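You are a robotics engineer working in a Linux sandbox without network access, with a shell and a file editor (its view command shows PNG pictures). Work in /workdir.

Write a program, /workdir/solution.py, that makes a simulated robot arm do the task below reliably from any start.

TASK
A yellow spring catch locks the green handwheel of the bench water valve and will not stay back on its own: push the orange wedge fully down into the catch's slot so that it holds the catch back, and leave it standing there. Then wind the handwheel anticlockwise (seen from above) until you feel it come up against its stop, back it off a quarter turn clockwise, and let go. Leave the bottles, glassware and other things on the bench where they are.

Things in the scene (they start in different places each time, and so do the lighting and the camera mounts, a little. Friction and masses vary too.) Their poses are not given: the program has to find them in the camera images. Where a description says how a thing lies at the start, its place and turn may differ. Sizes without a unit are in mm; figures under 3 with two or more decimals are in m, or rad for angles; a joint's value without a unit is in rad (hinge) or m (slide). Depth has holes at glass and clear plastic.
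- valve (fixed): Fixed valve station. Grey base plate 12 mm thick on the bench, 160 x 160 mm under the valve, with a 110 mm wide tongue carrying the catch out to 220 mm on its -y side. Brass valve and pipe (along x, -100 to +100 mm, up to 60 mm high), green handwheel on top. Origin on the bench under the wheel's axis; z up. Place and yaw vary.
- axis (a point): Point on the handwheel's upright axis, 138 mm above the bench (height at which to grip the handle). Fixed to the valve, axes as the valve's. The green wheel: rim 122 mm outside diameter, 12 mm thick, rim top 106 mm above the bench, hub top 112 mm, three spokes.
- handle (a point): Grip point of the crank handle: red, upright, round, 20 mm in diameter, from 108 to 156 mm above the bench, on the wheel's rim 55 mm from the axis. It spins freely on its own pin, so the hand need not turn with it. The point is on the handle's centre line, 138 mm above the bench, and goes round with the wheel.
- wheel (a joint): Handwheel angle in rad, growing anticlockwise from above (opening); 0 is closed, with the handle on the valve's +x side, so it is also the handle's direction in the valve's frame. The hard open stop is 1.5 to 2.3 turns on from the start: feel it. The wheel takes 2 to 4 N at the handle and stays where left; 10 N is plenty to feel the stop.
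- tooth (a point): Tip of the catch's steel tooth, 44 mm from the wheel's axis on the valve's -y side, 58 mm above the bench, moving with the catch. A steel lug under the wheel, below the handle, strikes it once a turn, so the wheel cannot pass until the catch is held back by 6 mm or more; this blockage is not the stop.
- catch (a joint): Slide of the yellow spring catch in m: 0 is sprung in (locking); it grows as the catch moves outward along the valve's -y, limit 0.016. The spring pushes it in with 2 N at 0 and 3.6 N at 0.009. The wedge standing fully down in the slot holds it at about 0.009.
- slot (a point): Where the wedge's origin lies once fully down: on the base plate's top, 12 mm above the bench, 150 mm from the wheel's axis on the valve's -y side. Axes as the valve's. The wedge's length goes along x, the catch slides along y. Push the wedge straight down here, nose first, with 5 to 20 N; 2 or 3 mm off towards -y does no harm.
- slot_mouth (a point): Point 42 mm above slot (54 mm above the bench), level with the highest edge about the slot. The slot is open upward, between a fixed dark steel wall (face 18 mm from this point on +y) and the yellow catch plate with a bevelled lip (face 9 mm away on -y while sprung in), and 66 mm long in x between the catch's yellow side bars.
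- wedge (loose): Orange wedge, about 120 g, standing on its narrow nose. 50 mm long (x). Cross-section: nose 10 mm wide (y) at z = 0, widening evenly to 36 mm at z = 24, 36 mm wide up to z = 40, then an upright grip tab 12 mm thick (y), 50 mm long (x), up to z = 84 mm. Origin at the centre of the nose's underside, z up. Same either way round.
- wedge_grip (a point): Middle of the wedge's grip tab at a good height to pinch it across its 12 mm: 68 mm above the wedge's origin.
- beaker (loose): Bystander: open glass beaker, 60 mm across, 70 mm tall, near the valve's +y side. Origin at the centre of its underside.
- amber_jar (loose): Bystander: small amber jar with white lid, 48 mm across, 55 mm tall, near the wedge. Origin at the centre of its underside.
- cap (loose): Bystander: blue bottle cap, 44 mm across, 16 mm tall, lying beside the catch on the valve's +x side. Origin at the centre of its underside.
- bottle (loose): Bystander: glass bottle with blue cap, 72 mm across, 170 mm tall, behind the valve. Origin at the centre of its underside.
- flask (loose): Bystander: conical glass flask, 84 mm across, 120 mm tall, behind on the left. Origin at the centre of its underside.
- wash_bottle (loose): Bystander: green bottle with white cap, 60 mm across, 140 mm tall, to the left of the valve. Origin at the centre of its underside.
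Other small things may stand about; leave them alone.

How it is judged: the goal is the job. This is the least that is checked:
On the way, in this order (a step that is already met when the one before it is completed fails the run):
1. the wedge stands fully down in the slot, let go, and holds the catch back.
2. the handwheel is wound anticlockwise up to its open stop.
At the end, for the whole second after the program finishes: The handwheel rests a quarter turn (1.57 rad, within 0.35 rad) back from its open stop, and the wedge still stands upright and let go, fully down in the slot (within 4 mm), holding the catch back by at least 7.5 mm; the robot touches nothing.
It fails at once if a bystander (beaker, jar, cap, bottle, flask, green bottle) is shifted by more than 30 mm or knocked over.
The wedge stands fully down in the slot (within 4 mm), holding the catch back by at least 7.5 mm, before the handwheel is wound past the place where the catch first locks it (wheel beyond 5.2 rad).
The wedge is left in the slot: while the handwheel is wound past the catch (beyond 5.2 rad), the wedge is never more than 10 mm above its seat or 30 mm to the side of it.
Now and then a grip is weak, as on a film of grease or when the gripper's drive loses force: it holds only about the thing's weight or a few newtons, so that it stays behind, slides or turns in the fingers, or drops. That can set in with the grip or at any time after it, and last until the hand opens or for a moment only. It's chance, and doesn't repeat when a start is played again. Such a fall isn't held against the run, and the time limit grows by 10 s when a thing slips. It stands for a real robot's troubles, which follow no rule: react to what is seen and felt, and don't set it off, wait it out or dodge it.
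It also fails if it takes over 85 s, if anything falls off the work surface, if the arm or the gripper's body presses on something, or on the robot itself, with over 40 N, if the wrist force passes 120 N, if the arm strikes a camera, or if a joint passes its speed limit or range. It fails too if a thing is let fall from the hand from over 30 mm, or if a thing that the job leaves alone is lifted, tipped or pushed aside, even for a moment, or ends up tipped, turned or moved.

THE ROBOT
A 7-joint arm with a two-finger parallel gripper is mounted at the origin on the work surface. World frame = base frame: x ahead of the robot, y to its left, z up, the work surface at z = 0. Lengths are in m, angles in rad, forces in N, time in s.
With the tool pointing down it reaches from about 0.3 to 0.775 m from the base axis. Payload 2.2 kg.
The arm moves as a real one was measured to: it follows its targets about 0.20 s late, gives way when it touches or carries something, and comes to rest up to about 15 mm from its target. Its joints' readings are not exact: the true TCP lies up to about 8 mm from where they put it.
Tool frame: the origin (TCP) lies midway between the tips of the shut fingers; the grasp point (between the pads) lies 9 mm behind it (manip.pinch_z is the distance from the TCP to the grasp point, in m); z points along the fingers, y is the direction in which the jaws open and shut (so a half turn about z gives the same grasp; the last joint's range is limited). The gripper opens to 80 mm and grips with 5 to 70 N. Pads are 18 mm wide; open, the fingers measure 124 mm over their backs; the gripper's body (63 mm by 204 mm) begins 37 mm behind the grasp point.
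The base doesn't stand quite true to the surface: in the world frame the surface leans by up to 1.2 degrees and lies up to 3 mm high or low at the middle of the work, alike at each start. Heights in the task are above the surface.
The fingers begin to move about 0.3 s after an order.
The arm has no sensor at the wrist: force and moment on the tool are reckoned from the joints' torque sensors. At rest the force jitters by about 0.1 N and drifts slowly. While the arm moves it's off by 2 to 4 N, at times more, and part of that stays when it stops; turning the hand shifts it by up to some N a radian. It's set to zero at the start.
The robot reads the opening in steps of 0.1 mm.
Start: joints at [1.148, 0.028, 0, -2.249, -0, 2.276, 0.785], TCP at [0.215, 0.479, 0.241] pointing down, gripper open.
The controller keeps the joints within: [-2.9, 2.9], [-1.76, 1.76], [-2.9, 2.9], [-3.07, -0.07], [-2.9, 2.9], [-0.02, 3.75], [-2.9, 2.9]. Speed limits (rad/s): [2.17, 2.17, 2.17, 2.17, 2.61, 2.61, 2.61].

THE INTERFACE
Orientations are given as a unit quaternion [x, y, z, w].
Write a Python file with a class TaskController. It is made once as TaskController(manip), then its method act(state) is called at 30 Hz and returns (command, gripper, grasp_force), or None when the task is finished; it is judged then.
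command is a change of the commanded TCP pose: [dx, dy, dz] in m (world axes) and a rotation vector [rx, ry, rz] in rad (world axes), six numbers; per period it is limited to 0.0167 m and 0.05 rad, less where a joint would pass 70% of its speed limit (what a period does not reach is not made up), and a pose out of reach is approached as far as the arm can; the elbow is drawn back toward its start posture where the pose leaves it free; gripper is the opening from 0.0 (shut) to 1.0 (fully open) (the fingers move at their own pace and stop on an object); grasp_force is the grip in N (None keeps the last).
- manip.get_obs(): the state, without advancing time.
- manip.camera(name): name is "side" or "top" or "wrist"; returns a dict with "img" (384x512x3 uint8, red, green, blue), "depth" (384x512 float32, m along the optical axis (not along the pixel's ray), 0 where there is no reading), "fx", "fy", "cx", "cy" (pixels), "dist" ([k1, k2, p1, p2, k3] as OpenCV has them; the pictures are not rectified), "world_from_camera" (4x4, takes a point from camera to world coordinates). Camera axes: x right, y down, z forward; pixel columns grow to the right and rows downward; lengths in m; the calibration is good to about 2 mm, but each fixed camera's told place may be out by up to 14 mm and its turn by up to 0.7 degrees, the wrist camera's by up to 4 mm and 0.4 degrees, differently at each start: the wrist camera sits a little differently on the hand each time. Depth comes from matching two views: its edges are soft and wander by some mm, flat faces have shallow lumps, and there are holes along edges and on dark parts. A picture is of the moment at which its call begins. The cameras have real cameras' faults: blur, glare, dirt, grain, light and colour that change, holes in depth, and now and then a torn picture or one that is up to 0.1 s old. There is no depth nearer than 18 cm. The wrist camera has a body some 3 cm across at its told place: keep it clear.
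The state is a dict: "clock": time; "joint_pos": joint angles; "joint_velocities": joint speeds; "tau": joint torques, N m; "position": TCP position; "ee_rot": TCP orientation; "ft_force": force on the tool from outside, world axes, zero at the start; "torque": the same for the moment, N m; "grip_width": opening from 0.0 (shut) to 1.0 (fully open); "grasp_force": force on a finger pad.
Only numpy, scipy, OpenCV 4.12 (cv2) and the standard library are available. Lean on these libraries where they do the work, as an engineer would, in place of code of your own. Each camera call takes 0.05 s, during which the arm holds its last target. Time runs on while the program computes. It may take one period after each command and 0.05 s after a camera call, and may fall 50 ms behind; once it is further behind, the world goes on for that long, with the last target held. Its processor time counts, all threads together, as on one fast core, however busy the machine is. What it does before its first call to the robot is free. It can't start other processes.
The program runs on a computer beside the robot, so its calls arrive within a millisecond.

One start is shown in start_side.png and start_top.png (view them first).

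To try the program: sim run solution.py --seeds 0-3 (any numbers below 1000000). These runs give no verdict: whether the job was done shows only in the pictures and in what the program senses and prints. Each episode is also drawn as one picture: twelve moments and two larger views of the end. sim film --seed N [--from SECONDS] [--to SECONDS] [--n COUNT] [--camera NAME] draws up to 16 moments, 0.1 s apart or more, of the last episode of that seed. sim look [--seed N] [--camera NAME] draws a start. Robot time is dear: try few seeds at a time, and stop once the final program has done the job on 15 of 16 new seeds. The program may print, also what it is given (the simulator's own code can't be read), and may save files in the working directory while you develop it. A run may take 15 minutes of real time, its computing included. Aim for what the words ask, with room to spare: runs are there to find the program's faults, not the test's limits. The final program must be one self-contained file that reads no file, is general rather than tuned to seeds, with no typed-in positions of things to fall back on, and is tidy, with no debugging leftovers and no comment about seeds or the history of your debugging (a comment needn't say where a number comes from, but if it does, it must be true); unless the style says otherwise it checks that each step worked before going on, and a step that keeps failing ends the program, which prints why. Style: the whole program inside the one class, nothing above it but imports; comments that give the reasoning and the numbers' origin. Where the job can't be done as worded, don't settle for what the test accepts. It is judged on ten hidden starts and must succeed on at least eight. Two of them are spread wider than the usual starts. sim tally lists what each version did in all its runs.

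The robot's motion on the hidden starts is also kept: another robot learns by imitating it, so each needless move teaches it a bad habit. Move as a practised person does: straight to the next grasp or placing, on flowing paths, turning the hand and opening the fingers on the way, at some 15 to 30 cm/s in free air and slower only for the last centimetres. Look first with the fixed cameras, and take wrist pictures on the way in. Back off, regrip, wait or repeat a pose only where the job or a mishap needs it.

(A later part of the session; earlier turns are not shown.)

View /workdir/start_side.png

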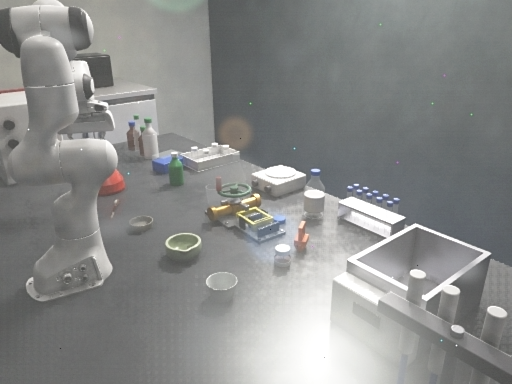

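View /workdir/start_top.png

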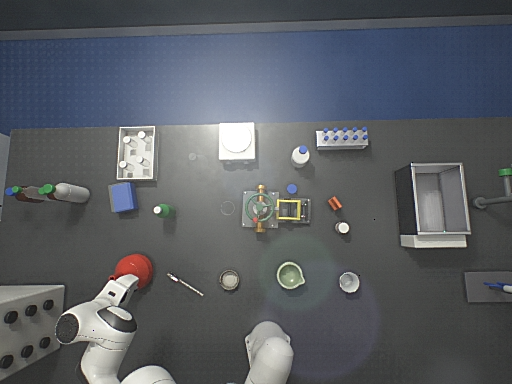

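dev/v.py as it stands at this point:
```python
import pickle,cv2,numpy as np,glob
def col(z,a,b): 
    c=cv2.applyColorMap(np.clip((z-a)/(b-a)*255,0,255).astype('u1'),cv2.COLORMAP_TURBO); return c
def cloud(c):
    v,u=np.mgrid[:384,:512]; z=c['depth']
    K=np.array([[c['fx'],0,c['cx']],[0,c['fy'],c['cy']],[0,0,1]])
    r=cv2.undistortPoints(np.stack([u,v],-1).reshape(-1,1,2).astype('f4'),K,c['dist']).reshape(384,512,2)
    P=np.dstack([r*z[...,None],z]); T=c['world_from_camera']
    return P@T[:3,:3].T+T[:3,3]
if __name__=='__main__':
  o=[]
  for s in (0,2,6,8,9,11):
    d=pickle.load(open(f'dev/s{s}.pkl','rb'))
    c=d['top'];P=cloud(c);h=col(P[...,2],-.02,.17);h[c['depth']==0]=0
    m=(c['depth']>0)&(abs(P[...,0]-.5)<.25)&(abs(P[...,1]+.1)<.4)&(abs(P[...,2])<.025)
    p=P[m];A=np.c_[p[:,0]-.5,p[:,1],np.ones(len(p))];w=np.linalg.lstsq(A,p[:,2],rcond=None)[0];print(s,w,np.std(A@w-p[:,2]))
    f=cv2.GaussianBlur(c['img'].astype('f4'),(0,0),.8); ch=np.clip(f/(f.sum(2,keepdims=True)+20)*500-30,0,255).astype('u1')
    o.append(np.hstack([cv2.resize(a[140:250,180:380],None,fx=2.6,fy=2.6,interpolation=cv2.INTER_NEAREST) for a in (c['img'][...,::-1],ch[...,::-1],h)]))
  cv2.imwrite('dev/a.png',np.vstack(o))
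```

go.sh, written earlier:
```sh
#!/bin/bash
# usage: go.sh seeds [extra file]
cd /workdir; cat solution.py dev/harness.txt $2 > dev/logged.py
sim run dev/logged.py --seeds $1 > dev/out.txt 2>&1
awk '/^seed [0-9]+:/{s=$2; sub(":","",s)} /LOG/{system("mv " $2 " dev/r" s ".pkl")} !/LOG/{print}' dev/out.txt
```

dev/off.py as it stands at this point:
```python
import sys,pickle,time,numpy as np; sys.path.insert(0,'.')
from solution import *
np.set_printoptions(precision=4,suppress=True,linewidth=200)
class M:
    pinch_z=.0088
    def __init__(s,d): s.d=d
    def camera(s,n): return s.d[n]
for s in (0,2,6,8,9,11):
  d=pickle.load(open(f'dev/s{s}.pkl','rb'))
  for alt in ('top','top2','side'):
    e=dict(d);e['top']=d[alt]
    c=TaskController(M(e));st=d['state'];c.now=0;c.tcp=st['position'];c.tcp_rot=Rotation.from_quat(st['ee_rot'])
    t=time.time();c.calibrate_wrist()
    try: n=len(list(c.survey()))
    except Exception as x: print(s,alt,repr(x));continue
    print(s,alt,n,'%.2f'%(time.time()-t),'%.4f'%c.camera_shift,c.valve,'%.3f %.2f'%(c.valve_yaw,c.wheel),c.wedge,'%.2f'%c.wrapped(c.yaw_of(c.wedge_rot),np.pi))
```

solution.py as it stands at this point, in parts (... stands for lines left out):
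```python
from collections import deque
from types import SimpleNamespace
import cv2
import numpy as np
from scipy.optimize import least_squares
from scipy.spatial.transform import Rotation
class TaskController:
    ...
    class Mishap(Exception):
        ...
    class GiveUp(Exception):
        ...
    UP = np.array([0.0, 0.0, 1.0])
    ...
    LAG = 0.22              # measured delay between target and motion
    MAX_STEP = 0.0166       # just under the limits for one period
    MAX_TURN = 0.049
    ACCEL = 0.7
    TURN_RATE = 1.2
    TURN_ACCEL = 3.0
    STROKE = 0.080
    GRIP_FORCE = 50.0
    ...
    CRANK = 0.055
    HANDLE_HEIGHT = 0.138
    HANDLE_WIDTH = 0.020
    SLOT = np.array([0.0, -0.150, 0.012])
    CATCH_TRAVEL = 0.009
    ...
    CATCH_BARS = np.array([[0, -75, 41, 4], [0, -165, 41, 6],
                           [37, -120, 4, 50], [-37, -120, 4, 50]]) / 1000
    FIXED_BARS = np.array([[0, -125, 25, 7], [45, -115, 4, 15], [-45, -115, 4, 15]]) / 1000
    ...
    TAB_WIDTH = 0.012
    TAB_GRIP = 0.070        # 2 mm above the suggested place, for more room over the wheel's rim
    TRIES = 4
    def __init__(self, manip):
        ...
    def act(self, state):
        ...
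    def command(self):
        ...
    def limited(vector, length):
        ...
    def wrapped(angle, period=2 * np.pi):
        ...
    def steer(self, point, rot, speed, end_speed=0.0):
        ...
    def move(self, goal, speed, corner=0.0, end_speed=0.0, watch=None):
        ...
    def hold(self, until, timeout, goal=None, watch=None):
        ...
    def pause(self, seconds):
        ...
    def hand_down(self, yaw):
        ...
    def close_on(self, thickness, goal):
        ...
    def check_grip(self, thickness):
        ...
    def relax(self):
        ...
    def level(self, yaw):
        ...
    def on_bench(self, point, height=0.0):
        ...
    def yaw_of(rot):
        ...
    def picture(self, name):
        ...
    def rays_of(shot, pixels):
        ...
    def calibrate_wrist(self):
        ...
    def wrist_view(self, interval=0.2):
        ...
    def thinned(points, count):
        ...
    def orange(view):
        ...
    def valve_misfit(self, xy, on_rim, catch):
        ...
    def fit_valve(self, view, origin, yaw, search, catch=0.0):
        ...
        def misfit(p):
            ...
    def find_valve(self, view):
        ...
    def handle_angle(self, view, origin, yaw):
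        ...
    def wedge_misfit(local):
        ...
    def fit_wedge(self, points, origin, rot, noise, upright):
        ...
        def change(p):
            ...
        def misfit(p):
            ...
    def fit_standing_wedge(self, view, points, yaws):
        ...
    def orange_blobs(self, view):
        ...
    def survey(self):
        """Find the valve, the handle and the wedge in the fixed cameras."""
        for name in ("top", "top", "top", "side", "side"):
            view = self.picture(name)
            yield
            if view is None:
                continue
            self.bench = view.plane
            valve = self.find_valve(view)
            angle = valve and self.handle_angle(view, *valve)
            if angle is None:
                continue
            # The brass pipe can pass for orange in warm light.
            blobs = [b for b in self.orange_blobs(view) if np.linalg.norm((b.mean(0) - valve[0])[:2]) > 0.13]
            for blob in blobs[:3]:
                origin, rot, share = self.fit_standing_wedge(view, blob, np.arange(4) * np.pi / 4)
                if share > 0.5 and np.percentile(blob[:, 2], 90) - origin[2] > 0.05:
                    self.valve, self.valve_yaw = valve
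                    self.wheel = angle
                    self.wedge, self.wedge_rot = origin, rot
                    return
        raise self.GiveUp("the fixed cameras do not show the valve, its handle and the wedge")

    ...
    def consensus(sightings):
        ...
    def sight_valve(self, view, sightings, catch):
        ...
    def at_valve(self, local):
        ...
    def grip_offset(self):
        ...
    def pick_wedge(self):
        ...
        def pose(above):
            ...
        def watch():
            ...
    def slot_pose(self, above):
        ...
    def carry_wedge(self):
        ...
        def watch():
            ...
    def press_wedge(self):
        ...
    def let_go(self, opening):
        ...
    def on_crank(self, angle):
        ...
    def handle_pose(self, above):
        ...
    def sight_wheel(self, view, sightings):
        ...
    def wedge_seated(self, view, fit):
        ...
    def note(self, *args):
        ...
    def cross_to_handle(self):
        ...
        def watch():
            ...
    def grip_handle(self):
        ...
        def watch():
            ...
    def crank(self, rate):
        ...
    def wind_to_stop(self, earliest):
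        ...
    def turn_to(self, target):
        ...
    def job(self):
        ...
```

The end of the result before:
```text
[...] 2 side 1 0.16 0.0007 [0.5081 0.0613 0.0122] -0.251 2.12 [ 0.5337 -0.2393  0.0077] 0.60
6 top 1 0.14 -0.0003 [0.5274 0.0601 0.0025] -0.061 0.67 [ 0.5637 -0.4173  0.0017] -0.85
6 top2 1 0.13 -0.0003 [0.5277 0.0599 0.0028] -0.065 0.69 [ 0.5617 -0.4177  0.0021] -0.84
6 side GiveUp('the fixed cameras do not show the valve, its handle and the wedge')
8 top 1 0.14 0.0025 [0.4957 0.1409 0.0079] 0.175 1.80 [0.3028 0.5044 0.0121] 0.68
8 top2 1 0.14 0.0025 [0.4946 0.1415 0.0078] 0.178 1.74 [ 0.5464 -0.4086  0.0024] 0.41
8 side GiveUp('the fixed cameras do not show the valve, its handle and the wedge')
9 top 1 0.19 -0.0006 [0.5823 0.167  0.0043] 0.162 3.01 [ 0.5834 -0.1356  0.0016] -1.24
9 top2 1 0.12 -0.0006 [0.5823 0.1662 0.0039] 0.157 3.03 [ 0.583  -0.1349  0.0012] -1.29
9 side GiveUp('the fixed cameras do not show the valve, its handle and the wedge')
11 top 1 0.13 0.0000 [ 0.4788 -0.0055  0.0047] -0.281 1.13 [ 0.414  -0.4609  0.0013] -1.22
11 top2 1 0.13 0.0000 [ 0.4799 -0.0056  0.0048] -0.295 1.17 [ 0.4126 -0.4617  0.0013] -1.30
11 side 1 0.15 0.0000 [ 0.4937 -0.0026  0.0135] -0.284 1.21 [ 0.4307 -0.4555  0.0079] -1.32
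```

```bash
cd /workdir; python3 - <<'E'
s=open('solution.py').read()
a=s.index("            # The brass pipe can pass for orange"); b=s.index('        raise self.GiveUp("the fixed cameras')
s=s[:a]+'''            # Patches of brass or red can pass for orange, so all that stands at a blob's place,
            # whatever its colour, has to have the wedge's shape.
            raised = view.points[view.heights > 0.018]
            fits = []
            for blob in self.orange_blobs(view)[:6]:
                points = raised[np.linalg.norm((raised - blob.mean(0))[:, :2], axis=1) < 0.05]
                if len(points) >= 15 and abs(points[:, 2].max() - self.on_bench(points[0], 0.084)[2]) < 0.025:
                    fits.append(self.fit_standing_wedge(view, points, np.arange(4) * np.pi / 4))
            if fits and max(fit[2] for fit in fits) > 0.55:
                self.valve, self.valve_yaw = valve
                self.wheel = angle
                self.wedge, self.wedge_rot, _ = max(fits, key=lambda fit: fit[2])
                self.note("survey", [(f[0], f[2]) for f in fits])
                return
'''+s[b:]
open('solution.py','w').write(s)
E
sed -i 's/^    t=time.time()/    c.note=lambda *a:print("      ",a); t=time.time()/' dev/off.py; python3 dev/off.py
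cat > dev/show.py <<'E'
import sys,pickle,numpy as np
np.set_printoptions(precision=4,suppress=True,linewidth=220)
d=pickle.load(open(f'dev/r{sys.argv[1]}.pkl','rb'));step=int(sys.argv[2]) if len(sys.argv)>2 else 0
t0,t1=(float(sys.argv[3]),float(sys.argv[4])) if len(sys.argv)>3 else (0,999)
ev=[];last=None
f=lambda v,k=1e3:' '.join('%6.1f'%(x*k) for x in v)
for i,l in enumerate(d['log']):
    if l['where']!=last or (step and i%step==0):
        ev.append((l['clock'],'%-34s p %s | sent-p %s | e %s | F %s | w %.1f g %.0f wh %.2f'%(l['where'][-34:],f(l['position']),f(l['sent']-l['position']),f(l['err'][:3]),f(l['ft_force'],1),l['grip_width']*80,l['grasp_force'],l['wheel'])))
    last=l['where']
for n in d['notes']:
    if n[1] not in('wind','back'): ev.append((n[0],'      '+' '.join(str(np.round(x,4)) if isinstance(x,float) else str(x) for x in n[1:])))
for t,s in sorted(ev,key=lambda e:e[0]):
    if t0<=t<=t1: print('%5.2f'%t,s)
print('shift',d['shift'],'pics',len(d['pics']),'cpu',np.sort([l['cpu'] for l in d['log']])[-6:])
E
dev/go.sh 0; python3 dev/show.py 0 6
```

```text
       ('survey', [(array([ 0.6125, -0.2152,  0.0077]), np.float64(0.9304347826086956))])
0 top 1 0.16 -0.0003 [0.5556 0.1388 0.0124] -0.289 4.14 [ 0.6125 -0.2152  0.0077] -0.93
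       ('survey', [(array([ 0.6127, -0.2139,  0.0075]), np.float64(0.9181818181818182))])
0 top2 1 0.11 -0.0003 [0.5562 0.1387 0.0123] -0.293 4.12 [ 0.6127 -0.2139  0.0075] -0.97
       ('survey', [(array([ 0.6047, -0.2144, -0.0115]), np.float64(0.91))])
0 side 1 0.15 -0.0003 [ 0.5388  0.1377 -0.0049] -0.269 4.08 [ 0.6047 -0.2144 -0.0115] -0.86
       ('survey', [(array([ 0.5354, -0.2554,  0.0066]), np.float64(0.8333333333333334)), (array([0.5795, 0.0358, 0.0104]), np.float64(0.44654088050314467))])
2 top 1 0.15 0.0007 [0.5101 0.054  0.0106] -0.244 2.04 [ 0.5354 -0.2554  0.0066] 0.56
       ('survey', [(array([ 0.535 , -0.2528,  0.0067]), np.float64(0.911504424778761))])
2 top2 1 0.13 0.0007 [0.5098 0.0543 0.0106] -0.238 2.07 [ 0.535  -0.2528  0.0067] 0.57
       ('survey', [(array([ 0.5335, -0.2393,  0.0077]), np.float64(0.9315068493150684)), (array([0.5736, 0.0414, 0.0123]), np.float64(0.5882352941176471)), (array([0.435 , 0.0801, 0.012 ]), np.float64(0.734375))])
2 side 1 0.23 0.0007 [0.5081 0.0613 0.0122] -0.251 2.12 [ 0.5335 -0.2393  0.0077] 0.64
       ('survey', [(array([ 0.5638, -0.417 ,  0.0017]), np.float64(0.9186991869918699))])
6 top 1 0.15 -0.0003 [0.5274 0.0601 0.0025] -0.061 0.67 [ 0.5638 -0.417   0.0017] -0.83
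       ('survey', [(array([ 0.562 , -0.4176,  0.0021]), np.float64(0.912))])
6 top2 1 0.13 -0.0003 [0.5277 0.0599 0.0028] -0.065 0.69 [ 0.562  -0.4176  0.0021] -0.79
6 side GiveUp('the fixed cameras do not show the valve, its handle and the wedge')
       ('survey', [(array([ 0.5489, -0.407 ,  0.0024]), np.float64(0.8947368421052632))])
8 top 1 0.12 0.0025 [0.4957 0.1409 0.0079] 0.175 1.80 [ 0.5489 -0.407   0.0024] 0.26
       ('survey', [(array([ 0.5483, -0.4077,  0.0024]), np.float64(0.9083333333333333))])
8 top2 1 0.11 0.0025 [0.4946 0.1415 0.0078] 0.178 1.74 [ 0.5483 -0.4077  0.0024] 0.31
8 side GiveUp('the fixed cameras do not show the valve, its handle and the wedge')
       ('survey', [(array([ 0.5848, -0.1342,  0.0016]), np.float64(0.912621359223301))])
9 top 1 0.12 -0.0006 [0.5823 0.167  0.0043] 0.162 3.01 [ 0.5848 -0.1342  0.0016] -1.27
       ('survey', [(array([ 0.5843, -0.134 ,  0.0012]), np.float64(0.8947368421052632))])
9 top2 1 0.11 -0.0006 [0.5823 0.1662 0.0039] 0.157 3.03 [ 0.5843 -0.134   0.0012] -1.32
9 side GiveUp('the fixed cameras do not show the valve, its handle and the wedge')
       ('survey', [(array([ 0.4133, -0.4619,  0.0013]), np.float64(0.8939393939393939)), (array([ 0.5458, -0.0234,  0.0039]), np.float64(0.45348837209302323))])
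11 top 1 0.13 0.0000 [ 0.4788 -0.0055  0.0047] -0.281 1.13 [ 0.4133 -0.4619  0.0013] -1.30
       ('survey', [(array([ 0.4128, -0.4623,  0.0013]), np.float64(0.8872180451127819))])
11 top2 1 0.11 0.0000 [ 0.4799 -0.0056  0.0048] -0.295 1.17 [ 0.4128 -0.4623  0.0013] -1.26
       ('survey', [(array([ 0.431 , -0.4557,  0.0079]), np.float64(0.95))])
11 side 1 0.15 0.0000 [ 0.4937 -0.0026  0.0135] -0.284 1.21 [ 0.431  -0.4557  0.0079] -1.35
seed 0: ran (12.43 s)
  peaks (forces smoothed over 0.04 s; joint_speed as a share of its limit): {'wrist_N': 9.39, 'joint_speed': 0.39}
  printed:
    Traceback (most recent call last):
      File "/workdir/dev/logged.py", line 721, in act
        try: r = super().act(st)
                 ~~~~~~~~~~~^^^^
      File "/workdir/dev/logged.py", line 82, in act
        next(self.steps)
        ~~~~^^^^^^^^^^^^
      File "/workdir/dev/logged.py", line 684, in job
        yield from self.cross_to_handle()
      File "/workdir/dev/logged.py", line 617, in cross_to_handle
        raise self.Mishap("the wedge is not seen fully down in the slot")
    program.TaskController.Mishap: the wedge is not seen fully down in the slot
    
seed 0 drawn, picture: /workdir/pics/film_9_0.png
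1 run
 0.00 survey                             p  215.3  478.6  240.6 | sent-p    0.0    0.0    0.0 | e    0.0    0.0    0.0 | F    0.0    0.0    0.0 | w 80.0 g 0 wh 0.00
 0.13 pick_wedge/move                    p  215.3  478.6  240.6 | sent-p    3.5   -6.1   -0.1 | e    0.0    0.0    0.0 | F   -0.0   -0.0   -0.0 | w 80.0 g 0 wh 4.14
 0.13       valve (array([0.5557, 0.1389, 0.0123]), np.float64(-0.2894554539317638)) [ 0.513  -0.005   0.0228]
 0.13       handle 4.14
 0.13       wedge [ 0.6124 -0.2144  0.0077] [-0.8715  0.0129  0.0036] 0.945 109
 0.13       wedge [ 0.6122 -0.2146  0.0077] [ 2.2587 -0.0129 -0.0034] 0.945 109
 0.13       wedge [ 0.6122 -0.2146  0.0077] [ 2.2587 -0.0129 -0.0034] 0.945 109
 0.13       wedge [ 0.6124 -0.2144  0.0077] [ 2.2702 -0.0129 -0.0036] 0.945 109
 0.13       survey [(array([ 0.6124, -0.2144,  0.0077]), np.float64(0.944954128440367))]
 0.30 pick_wedge/move                    p  216.4  477.4  239.9 | sent-p   14.3  -25.6    0.4 | e    1.0   -2.4    0.6 | F   -1.2   -0.4    0.7 | w 80.0 g 0 wh 4.14
 0.50 pick_wedge/move                    p  230.7  460.2  234.8 | sent-p   26.0  -56.6    7.1 | e   -2.0   -4.6    5.5 | F   -0.8    0.6   -1.7 | w 76.6 g 0 wh 4.14
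 0.70 pick_wedge/move                    p  260.4  417.1  234.3 | sent-p   22.7  -68.9   11.0 | e   -6.7   -5.2    5.2 | F    0.7    0.9   -1.8 | w 57.9 g 0 wh 4.14
 0.90 pick_wedge/move                    p  291.2  360.1  239.2 | sent-p   16.6  -65.8    6.5 | e   -7.4   -0.2   -0.6 | F    3.7   -0.6   -1.1 | w 50.2 g 0 wh 4.14
 1.10 pick_wedge/move                    p  315.1  303.1  242.3 | sent-p   19.6  -58.7    0.3 | e   -1.4    4.8   -4.5 | F    4.5   -2.8   -0.9 | w 50.0 g 0 wh 4.14
 1.30 pick_wedge/move                    p  338.3  250.7  240.6 | sent-p   28.2  -54.5   -1.9 | e    5.3    5.2   -3.7 | F    4.0   -4.7    0.8 | w 50.0 g 0 wh 4.14
 1.50 pick_wedge/move                    p  366.2  201.0  237.6 | sent-p   35.2  -54.0   -1.4 | e    7.4    2.9   -1.6 | F    5.9   -4.5   -1.5 | w 50.0 g 0 wh 4.14
 1.70 pick_wedge/move                    p  393.9  150.2  236.5 | sent-p   43.4  -53.6   -2.3 | e    9.7    1.8   -1.3 | F    4.5   -7.6   -1.3 | w 50.0 g 0 wh 4.14
 1.90 pick_wedge/move                    p  424.4   99.0  236.1 | sent-p   49.6  -53.5   -3.9 | e    9.1    1.0   -1.9 | F    5.7   -9.7   -1.5 | w 50.0 g 0 wh 4.14
 2.10 pick_wedge/move                    p  459.3   47.6  235.9 | sent-p   49.2  -53.6   -6.2 | e    4.2    0.4   -2.5 | F    3.5  -10.4   -2.1 | w 50.0 g 0 wh 4.14
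 2.30 pick_wedge/move                    p  494.1   -2.3  233.6 | sent-p   45.3  -56.1   -6.0 | e   -0.6   -1.7   -1.1 | F    2.2   -9.5   -0.5 | w 50.0 g 0 wh 4.14
 2.50 pick_wedge/move                    p  525.4  -53.0  230.4 | sent-p   42.6  -59.3   -3.4 | e   -2.0   -2.9    1.3 | F    4.2  -11.9   -2.6 | w 50.0 g 0 wh 4.14
 2.70 pick_wedge/move                    p  553.5 -106.5  229.8 | sent-p   43.7  -59.3   -2.8 | e   -0.2   -1.5    1.0 | F    3.7  -11.7   -2.0 | w 50.0 g 0 wh 4.14
 2.90 pick_wedge/move                    p  580.7 -160.9  231.2 | sent-p   41.3  -46.2   -7.8 | e    2.6    1.0   -1.3 | F    4.6  -12.3   -0.6 | w 50.0 g 0 wh 4.14
 2.90       wedge [ 0.6121 -0.2211  0.0065] [-0.713   0.0121  0.0056] 0.5192 104
 2.90       wedge [ 0.6123 -0.2209  0.0065] [-0.7369  0.0123  0.0053] 0.5288 104
 3.12       wedge [ 0.6088 -0.2218  0.006 ] [-0.8053  0.0126  0.0044] 0.8601 193
 3.12       wedge [ 0.6089 -0.2218  0.006 ] [-0.8093  0.0126  0.0044] 0.8601 193
 3.20 pick_wedge/move                    p  614.6 -214.9  221.1 | sent-p   21.7  -15.2  -31.3 | e    1.2   -1.5   -0.9 | F    4.9  -12.9   -0.4 | w 50.0 g 0 wh 4.14
 3.33       wedge [ 0.611  -0.2202  0.0051] [-0.8535 -0.01    0.0107] 0.8967 338
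 3.45 pick_wedge/move                    p  625.7 -228.8  187.0 | sent-p    5.3   -3.1  -33.9 | e   -5.0   -0.5    2.4 | F    3.1  -12.1   -0.1 | w 50.0 g 0 wh 4.14
 3.55       wedge [ 0.6106 -0.2197  0.0051] [-0.8488 -0.01    0.0101] 0.9133 492
 3.70 pick_wedge/move                    p  627.4 -231.5  150.2 | sent-p   -3.7    0.2  -32.4 | e   -9.2    1.6    2.0 | F    3.7  -11.5   -1.5 | w 50.0 g 0 wh 4.14
 3.77       wedge [ 0.6099 -0.2195  0.005 ] [-0.86   -0.0098  0.0106] 0.9167 573
 3.95 pick_wedge/move                    p  621.9 -231.0  115.0 | sent-p   -4.1    1.5  -29.7 | e   -3.8    1.1   -0.4 | F    3.3  -11.9    0.2 | w 50.0 g 0 wh 4.14
 4.15 pick_wedge/move                    p  616.5 -229.3   87.6 | sent-p    1.0    0.1  -18.5 | e    1.5   -0.2    0.1 | F    4.3  -10.7   -0.2 | w 50.0 g 0 wh 4.14
 4.25 pick_wedge/hold                    p  615.1 -228.6   77.2 | sent-p    3.4   -0.8  -10.4 | e    3.0   -0.8    2.5 | F    5.5  -11.4   -0.0 | w 50.0 g 0 wh 4.14
 4.35 pick_wedge/hold                    p  614.9 -228.2   69.8 | sent-p    4.7   -1.5   -3.1 | e    3.3   -1.2    2.1 | F    4.4  -11.9   -2.3 | w 50.0 g 0 wh 4.14
 4.38 pick_wedge/close_on/hold           p  615.0 -228.1   68.1 | sent-p    5.0   -1.8   -1.3 | e    3.2   -1.3    2.0 | F    3.9  -11.9   -2.1 | w 50.0 g 0 wh 4.14
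 4.55 pick_wedge/close_on/hold           p  615.6 -227.8   65.0 | sent-p    6.2   -3.0    2.8 | e    2.7   -1.6    1.8 | F    4.3  -11.9   -0.9 | w 50.0 g 0 wh 4.14
 4.75 pick_wedge/close_on/hold           p  616.7 -227.8   65.2 | sent-p    6.5   -4.1    3.6 | e    1.6   -1.6    1.2 | F    3.8  -12.1   -1.3 | w 46.7 g 0 wh 4.14
 4.95 pick_wedge/close_on/hold           p  618.2 -228.6   66.5 | sent-p    5.4   -4.2    2.7 | e    0.0   -0.8   -0.1 | F    3.6  -11.6   -2.1 | w 27.7 g 0 wh 4.14
 5.12 carry_wedge/move                   p  618.8 -229.7   67.1 | sent-p    4.6   -3.2    2.6 | e   -0.6    0.3   -0.7 | F    3.0  -11.4   -1.6 | w 11.6 g 50 wh 4.14
 5.15 carry_wedge/move                   p  618.8 -229.8   67.1 | sent-p    4.5   -3.1    4.0 | e   -0.6    0.4   -0.7 | F    3.3  -11.5   -1.7 | w 11.6 g 50 wh 4.14
 5.35 carry_wedge/move                   p  619.3 -229.9   67.4 | sent-p    3.4   -2.7   29.1 | e   -1.1    0.4    0.4 | F    3.1  -11.6   -3.6 | w 11.6 g 50 wh 4.14
 5.55 carry_wedge/move                   p  622.9 -231.8   79.0 | sent-p   -3.0    2.0   60.9 | e   -4.7    2.3   11.7 | F    4.2  -12.1   -4.9 | w 11.6 g 50 wh 4.14
 5.75 carry_wedge/move                   p  625.8 -230.6  119.1 | sent-p  -18.7   21.2   54.3 | e   -8.0    2.2   10.4 | F    5.2  -12.8   -2.8 | w 11.6 g 50 wh 4.14
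 5.95 carry_wedge/move                   p  622.4 -214.6  161.5 | sent-p  -38.5   43.8   19.4 | e  -11.8    2.9   -5.7 | F    6.6  -13.5   -2.1 | w 11.6 g 50 wh 4.14
 6.15 carry_wedge/move                   p  601.8 -176.7  173.8 | sent-p  -42.2   47.3    3.4 | e   -6.5    0.3   -9.7 | F    6.4   -9.7   -2.0 | w 11.6 g 50 wh 4.14
 6.35 carry_wedge/move                   p  575.5 -133.1  168.5 | sent-p  -34.0   42.8    7.8 | e    2.4   -3.0   -1.6 | F    6.6   -8.5   -2.4 | w 11.6 g 50 wh 4.14
 6.55 carry_wedge/move                   p  554.2  -91.6  165.2 | sent-p  -26.6   38.9   15.8 | e    6.2   -4.2    4.6 | F    5.0   -8.8   -2.8 | w 11.6 g 50 wh 4.14
 6.58       valve (array([0.5488, 0.1327, 0.0077]), np.float64(-0.25883081933688623)) [ 0.5102 -0.0123  0.0192]
 6.73 carry_wedge/hold                   p  539.4  -58.1  169.1 | sent-p  -24.6   30.9   12.6 | e    5.0   -0.8    3.3 | F    6.1   -6.6   -3.3 | w 11.6 g 50 wh 4.14
 6.80 carry_wedge/hold                   p  534.9  -48.3  171.0 | sent-p  -22.6   27.2   10.8 | e    3.5    2.4    1.9 | F    4.7   -7.4   -3.0 | w 11.6 g 50 wh 4.14
 6.80       valve (array([0.5536, 0.1337, 0.0083]), np.float64(-0.28862586617859626)) [ 0.5107 -0.0102  0.0188]
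 6.88 carry_wedge/move                   p  528.4  -35.8  172.4 | sent-p  -17.5   19.3    5.1 | e    1.9    2.8   -0.6 | F    5.7   -5.9   -2.7 | w 11.6 g 50 wh 4.14
 7.02       valve (array([0.5562, 0.1345, 0.0088]), np.float64(-0.305862231529628)) [ 0.5108 -0.0087  0.0191]
 7.10 carry_wedge/move                   p  516.1  -15.7  171.0 | sent-p   -3.0    1.2  -15.4 | e    3.3    0.8   -4.5 | F    4.6   -6.5   -1.5 | w 11.6 g 50 wh 4.14
 7.23       valve (array([0.5527, 0.1356, 0.0089]), np.float64(-0.27583108376029053)) [ 0.5116 -0.0088  0.0193]
 7.32 carry_wedge/hold                   p  511.2  -12.9  157.5 | sent-p    8.5   -3.0  -25.0 | e    8.6   -1.4  -10.2 | F    5.9   -7.6   -1.6 | w 11.6 g 50 wh 4.14
 7.35 carry_wedge/hold                   p  511.1  -12.9  154.2 | sent-p    9.7   -3.1  -23.8 | e    9.0   -1.6  -10.3 | F    5.8   -7.9   -2.0 | w 11.6 g 50 wh 4.14
 7.45       valve (array([0.5506, 0.136 , 0.009 ]), np.float64(-0.2610018811455364)) [ 0.5117 -0.009   0.0192]
 7.60 carry_wedge/hold                   p  512.4  -14.5  129.2 | sent-p   17.5   -2.0   -4.0 | e    9.0   -0.5   -0.2 | F    7.3   -7.0   -3.0 | w 11.6 g 50 wh 4.14
 7.80 carry_wedge/hold                   p  518.9  -15.1  122.2 | sent-p   15.5   -1.1    6.6 | e    3.5    0.7    7.0 | F    7.0   -6.1   -3.3 | w 11.6 g 50 wh 4.14
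 7.83 press_wedge                        p  520.5  -15.2  122.2 | sent-p   14.4   -0.8    5.7 | e    1.9    0.8    6.9 | F    6.9   -6.5   -2.9 | w 11.6 g 50 wh 4.14
 8.00 press_wedge                        p  527.1  -15.0  124.3 | sent-p    6.9   -0.3   -1.4 | e   -4.7    0.6    4.8 | F    6.8   -7.1   -2.4 | w 11.6 g 50 wh 4.14
 8.20 press_wedge                        p  527.5  -14.0  121.8 | sent-p    3.0   -1.0   -8.4 | e   -4.4    0.0   -1.7 | F    7.1   -7.1   -1.6 | w 11.6 g 50 wh 4.14
 8.40 press_wedge                        p  525.3  -13.7  113.7 | sent-p    3.2   -1.6  -12.4 | e   -2.1   -0.3   -3.6 | F    5.8   -7.5   -0.4 | w 11.6 g 50 wh 4.14
 8.60 press_wedge                        p  525.9  -11.4  104.0 | sent-p    2.3   -3.8  -12.2 | e   -2.7   -2.6   -3.9 | F    7.0   -6.0    0.7 | w 11.6 g 50 wh 4.14
 8.80 press_wedge                        p  526.1  -10.9   96.6 | sent-p    2.2   -4.3  -11.6 | e   -2.9   -3.0   -5.5 | F    6.4   -6.1    2.6 | w 11.6 g 50 wh 4.14
 9.00 press_wedge                        p  526.3  -13.1   92.5 | sent-p    1.9   -2.2  -12.4 | e   -3.1   -0.9   -8.8 | F    4.8   -6.9    7.1 | w 11.6 g 50 wh 4.14
 9.20 press_wedge                        p  525.8  -13.0   87.5 | sent-p    2.5   -2.2  -12.0 | e   -2.6   -0.9   -8.7 | F    6.2   -8.0    1.3 | w 11.6 g 50 wh 4.14
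 9.40 press_wedge                        p  525.4  -12.7   80.5 | sent-p    2.9   -2.5   -8.4 | e   -2.1   -1.2   -6.3 | F    3.0   -7.2    8.9 | w 11.6 g 50 wh 4.14
 9.50 press_wedge/let_go/hold            p  525.3  -12.7   80.5 | sent-p    0.0    0.0    0.0 | e    0.0    0.0    0.0 | F    3.0   -7.2    9.6 | w 11.6 g 50 wh 4.14
 9.60 press_wedge/let_go/hold            p  525.4  -12.7   80.6 | sent-p   -0.0   -0.1   -0.1 | e   -0.0   -0.1   -0.1 | F    3.7   -8.1    7.2 | w 11.6 g 50 wh 4.14
 9.80 press_wedge/let_go/hold            p  525.4  -12.6   80.6 | sent-p   -0.0   -0.1   -0.1 | e   -0.0   -0.1   -0.1 | F    4.2   -8.6    6.0 | w 11.6 g 50 wh 4.14
 9.97 cross_to_handle/move               p  525.3  -12.1   80.5 | sent-p    0.1   -0.7    0.8 | e    0.1   -0.6    0.0 | F    6.1   -8.4    1.3 | w 24.0 g 0 wh 4.14
10.00 cross_to_handle/move               p  525.3  -12.1   80.5 | sent-p    0.1   -0.8    2.3 | e    0.1   -0.7    0.0 | F    6.1   -8.4    1.4 | w 27.3 g 0 wh 4.14
10.20 cross_to_handle/move               p  525.4  -12.2   80.6 | sent-p    0.0   -1.2   28.1 | e   -0.0   -0.6    1.3 | F    5.9   -8.3    0.7 | w 43.9 g 0 wh 4.14
10.40 cross_to_handle/move               p  527.6  -12.8   93.6 | sent-p   -3.1   -0.7   68.1 | e   -2.2    0.1   11.2 | F    5.8   -7.4   -1.7 | w 45.0 g 0 wh 4.14
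10.60 cross_to_handle/move               p  531.2  -14.1  140.9 | sent-p  -10.5    6.7   74.3 | e   -5.8    1.4   10.7 | F    6.2   -7.8   -1.2 | w 45.0 g 0 wh 4.14
10.73       valve (array([0.5535, 0.1345, 0.0086]), np.float64(-0.28180873917011967)) [ 0.5117 -0.0097  0.0188]
10.73       handle 4.14
10.73       wedge [ 0.5143 -0.0033  0.0207] [-0.2683 -0.0117  0.117 ] 0.8933 468
10.73       seat 0.0009 0.0026 0.0016 0.1054 0.8933 468
10.85 cross_to_handle/move               p  527.4   -8.7  213.7 | sent-p  -16.4   36.5   27.5 | e   -3.3    4.0   -7.3 | F    5.0   -7.3    1.6 | w 45.0 g 0 wh 4.14
10.95       valve (array([0.5524, 0.1348, 0.0087]), np.float64(-0.2661565423272496)) [ 0.5128 -0.01    0.019 ]
10.95       handle 4.12
10.95       wedge [ 0.5152 -0.0023  0.022 ] [-0.2697 -0.0031  0.1622] 0.8636 264
10.95       seat 0.0008 0.0021 0.0024 0.1515 0.8636 264
11.10 cross_to_handle/move               p  518.4   28.0  240.2 | sent-p  -16.2   51.8   -8.9 | e    0.1    3.3  -12.2 | F    5.2   -8.9   -0.9 | w 45.0 g 0 wh 4.12
11.13                                    p  517.2   34.5  240.0 | sent-p  -14.9   45.3   -8.7 | e    0.1    3.3  -12.2 | F    5.1  -10.0    0.1 | w 45.0 g 0 wh 4.12
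shift -0.00030892024798253193 pics 14 cpu [0.0442 0.0456 0.0503 0.0507 0.0794 0.1055]
```

View /workdir/pics/film_9_0.png

```bash
cd /workdir; cat > dev/pics.py <<'E'
import sys,pickle; sys.path[:0]=['.','dev']
from solution import *
from v import cloud,col
d=pickle.load(open(f'dev/r{sys.argv[1]}.pkl','rb'));t0,t1=(float(sys.argv[2]),float(sys.argv[3])) if len(sys.argv)>2 else (.2,999)
o=[]
for n,st,c,w in d['pics']:
    if not t0<=st['clock']<=t1: continue
    i=c['img'][...,::-1].copy(); f=cv2.blur(c['img'],(3,3)).astype(float);g=np.median(f.reshape(-1,3),0)+10;f*=g.mean()/g
    m=TaskController.orange(SimpleNamespace(colours=f.reshape(-1,3),heights=1)).reshape(384,512)
    h=col(cloud(c)[...,2],-.02,.17);h[c['depth']==0]=0
    cv2.drawContours(h,cv2.findContours(m.astype('u1'),1,1)[0],-1,(255,0,255))
    cv2.putText(i,'%.2f %s'%(st['clock'],w),(5,20),0,.6,(0,0,255),2);o.append(cv2.resize(np.hstack([i,h]),None,fx=.62,fy=.62,interpolation=cv2.INTER_AREA))
o=o[:18]
while len(o)%3:o.append(o[0]*0)
cv2.imwrite('dev/a.png',np.vstack([np.hstack(o[k:k+3]) for k in range(0,len(o),3)]))
E
python3 dev/pics.py 0
```

View /workdir/dev/a.png

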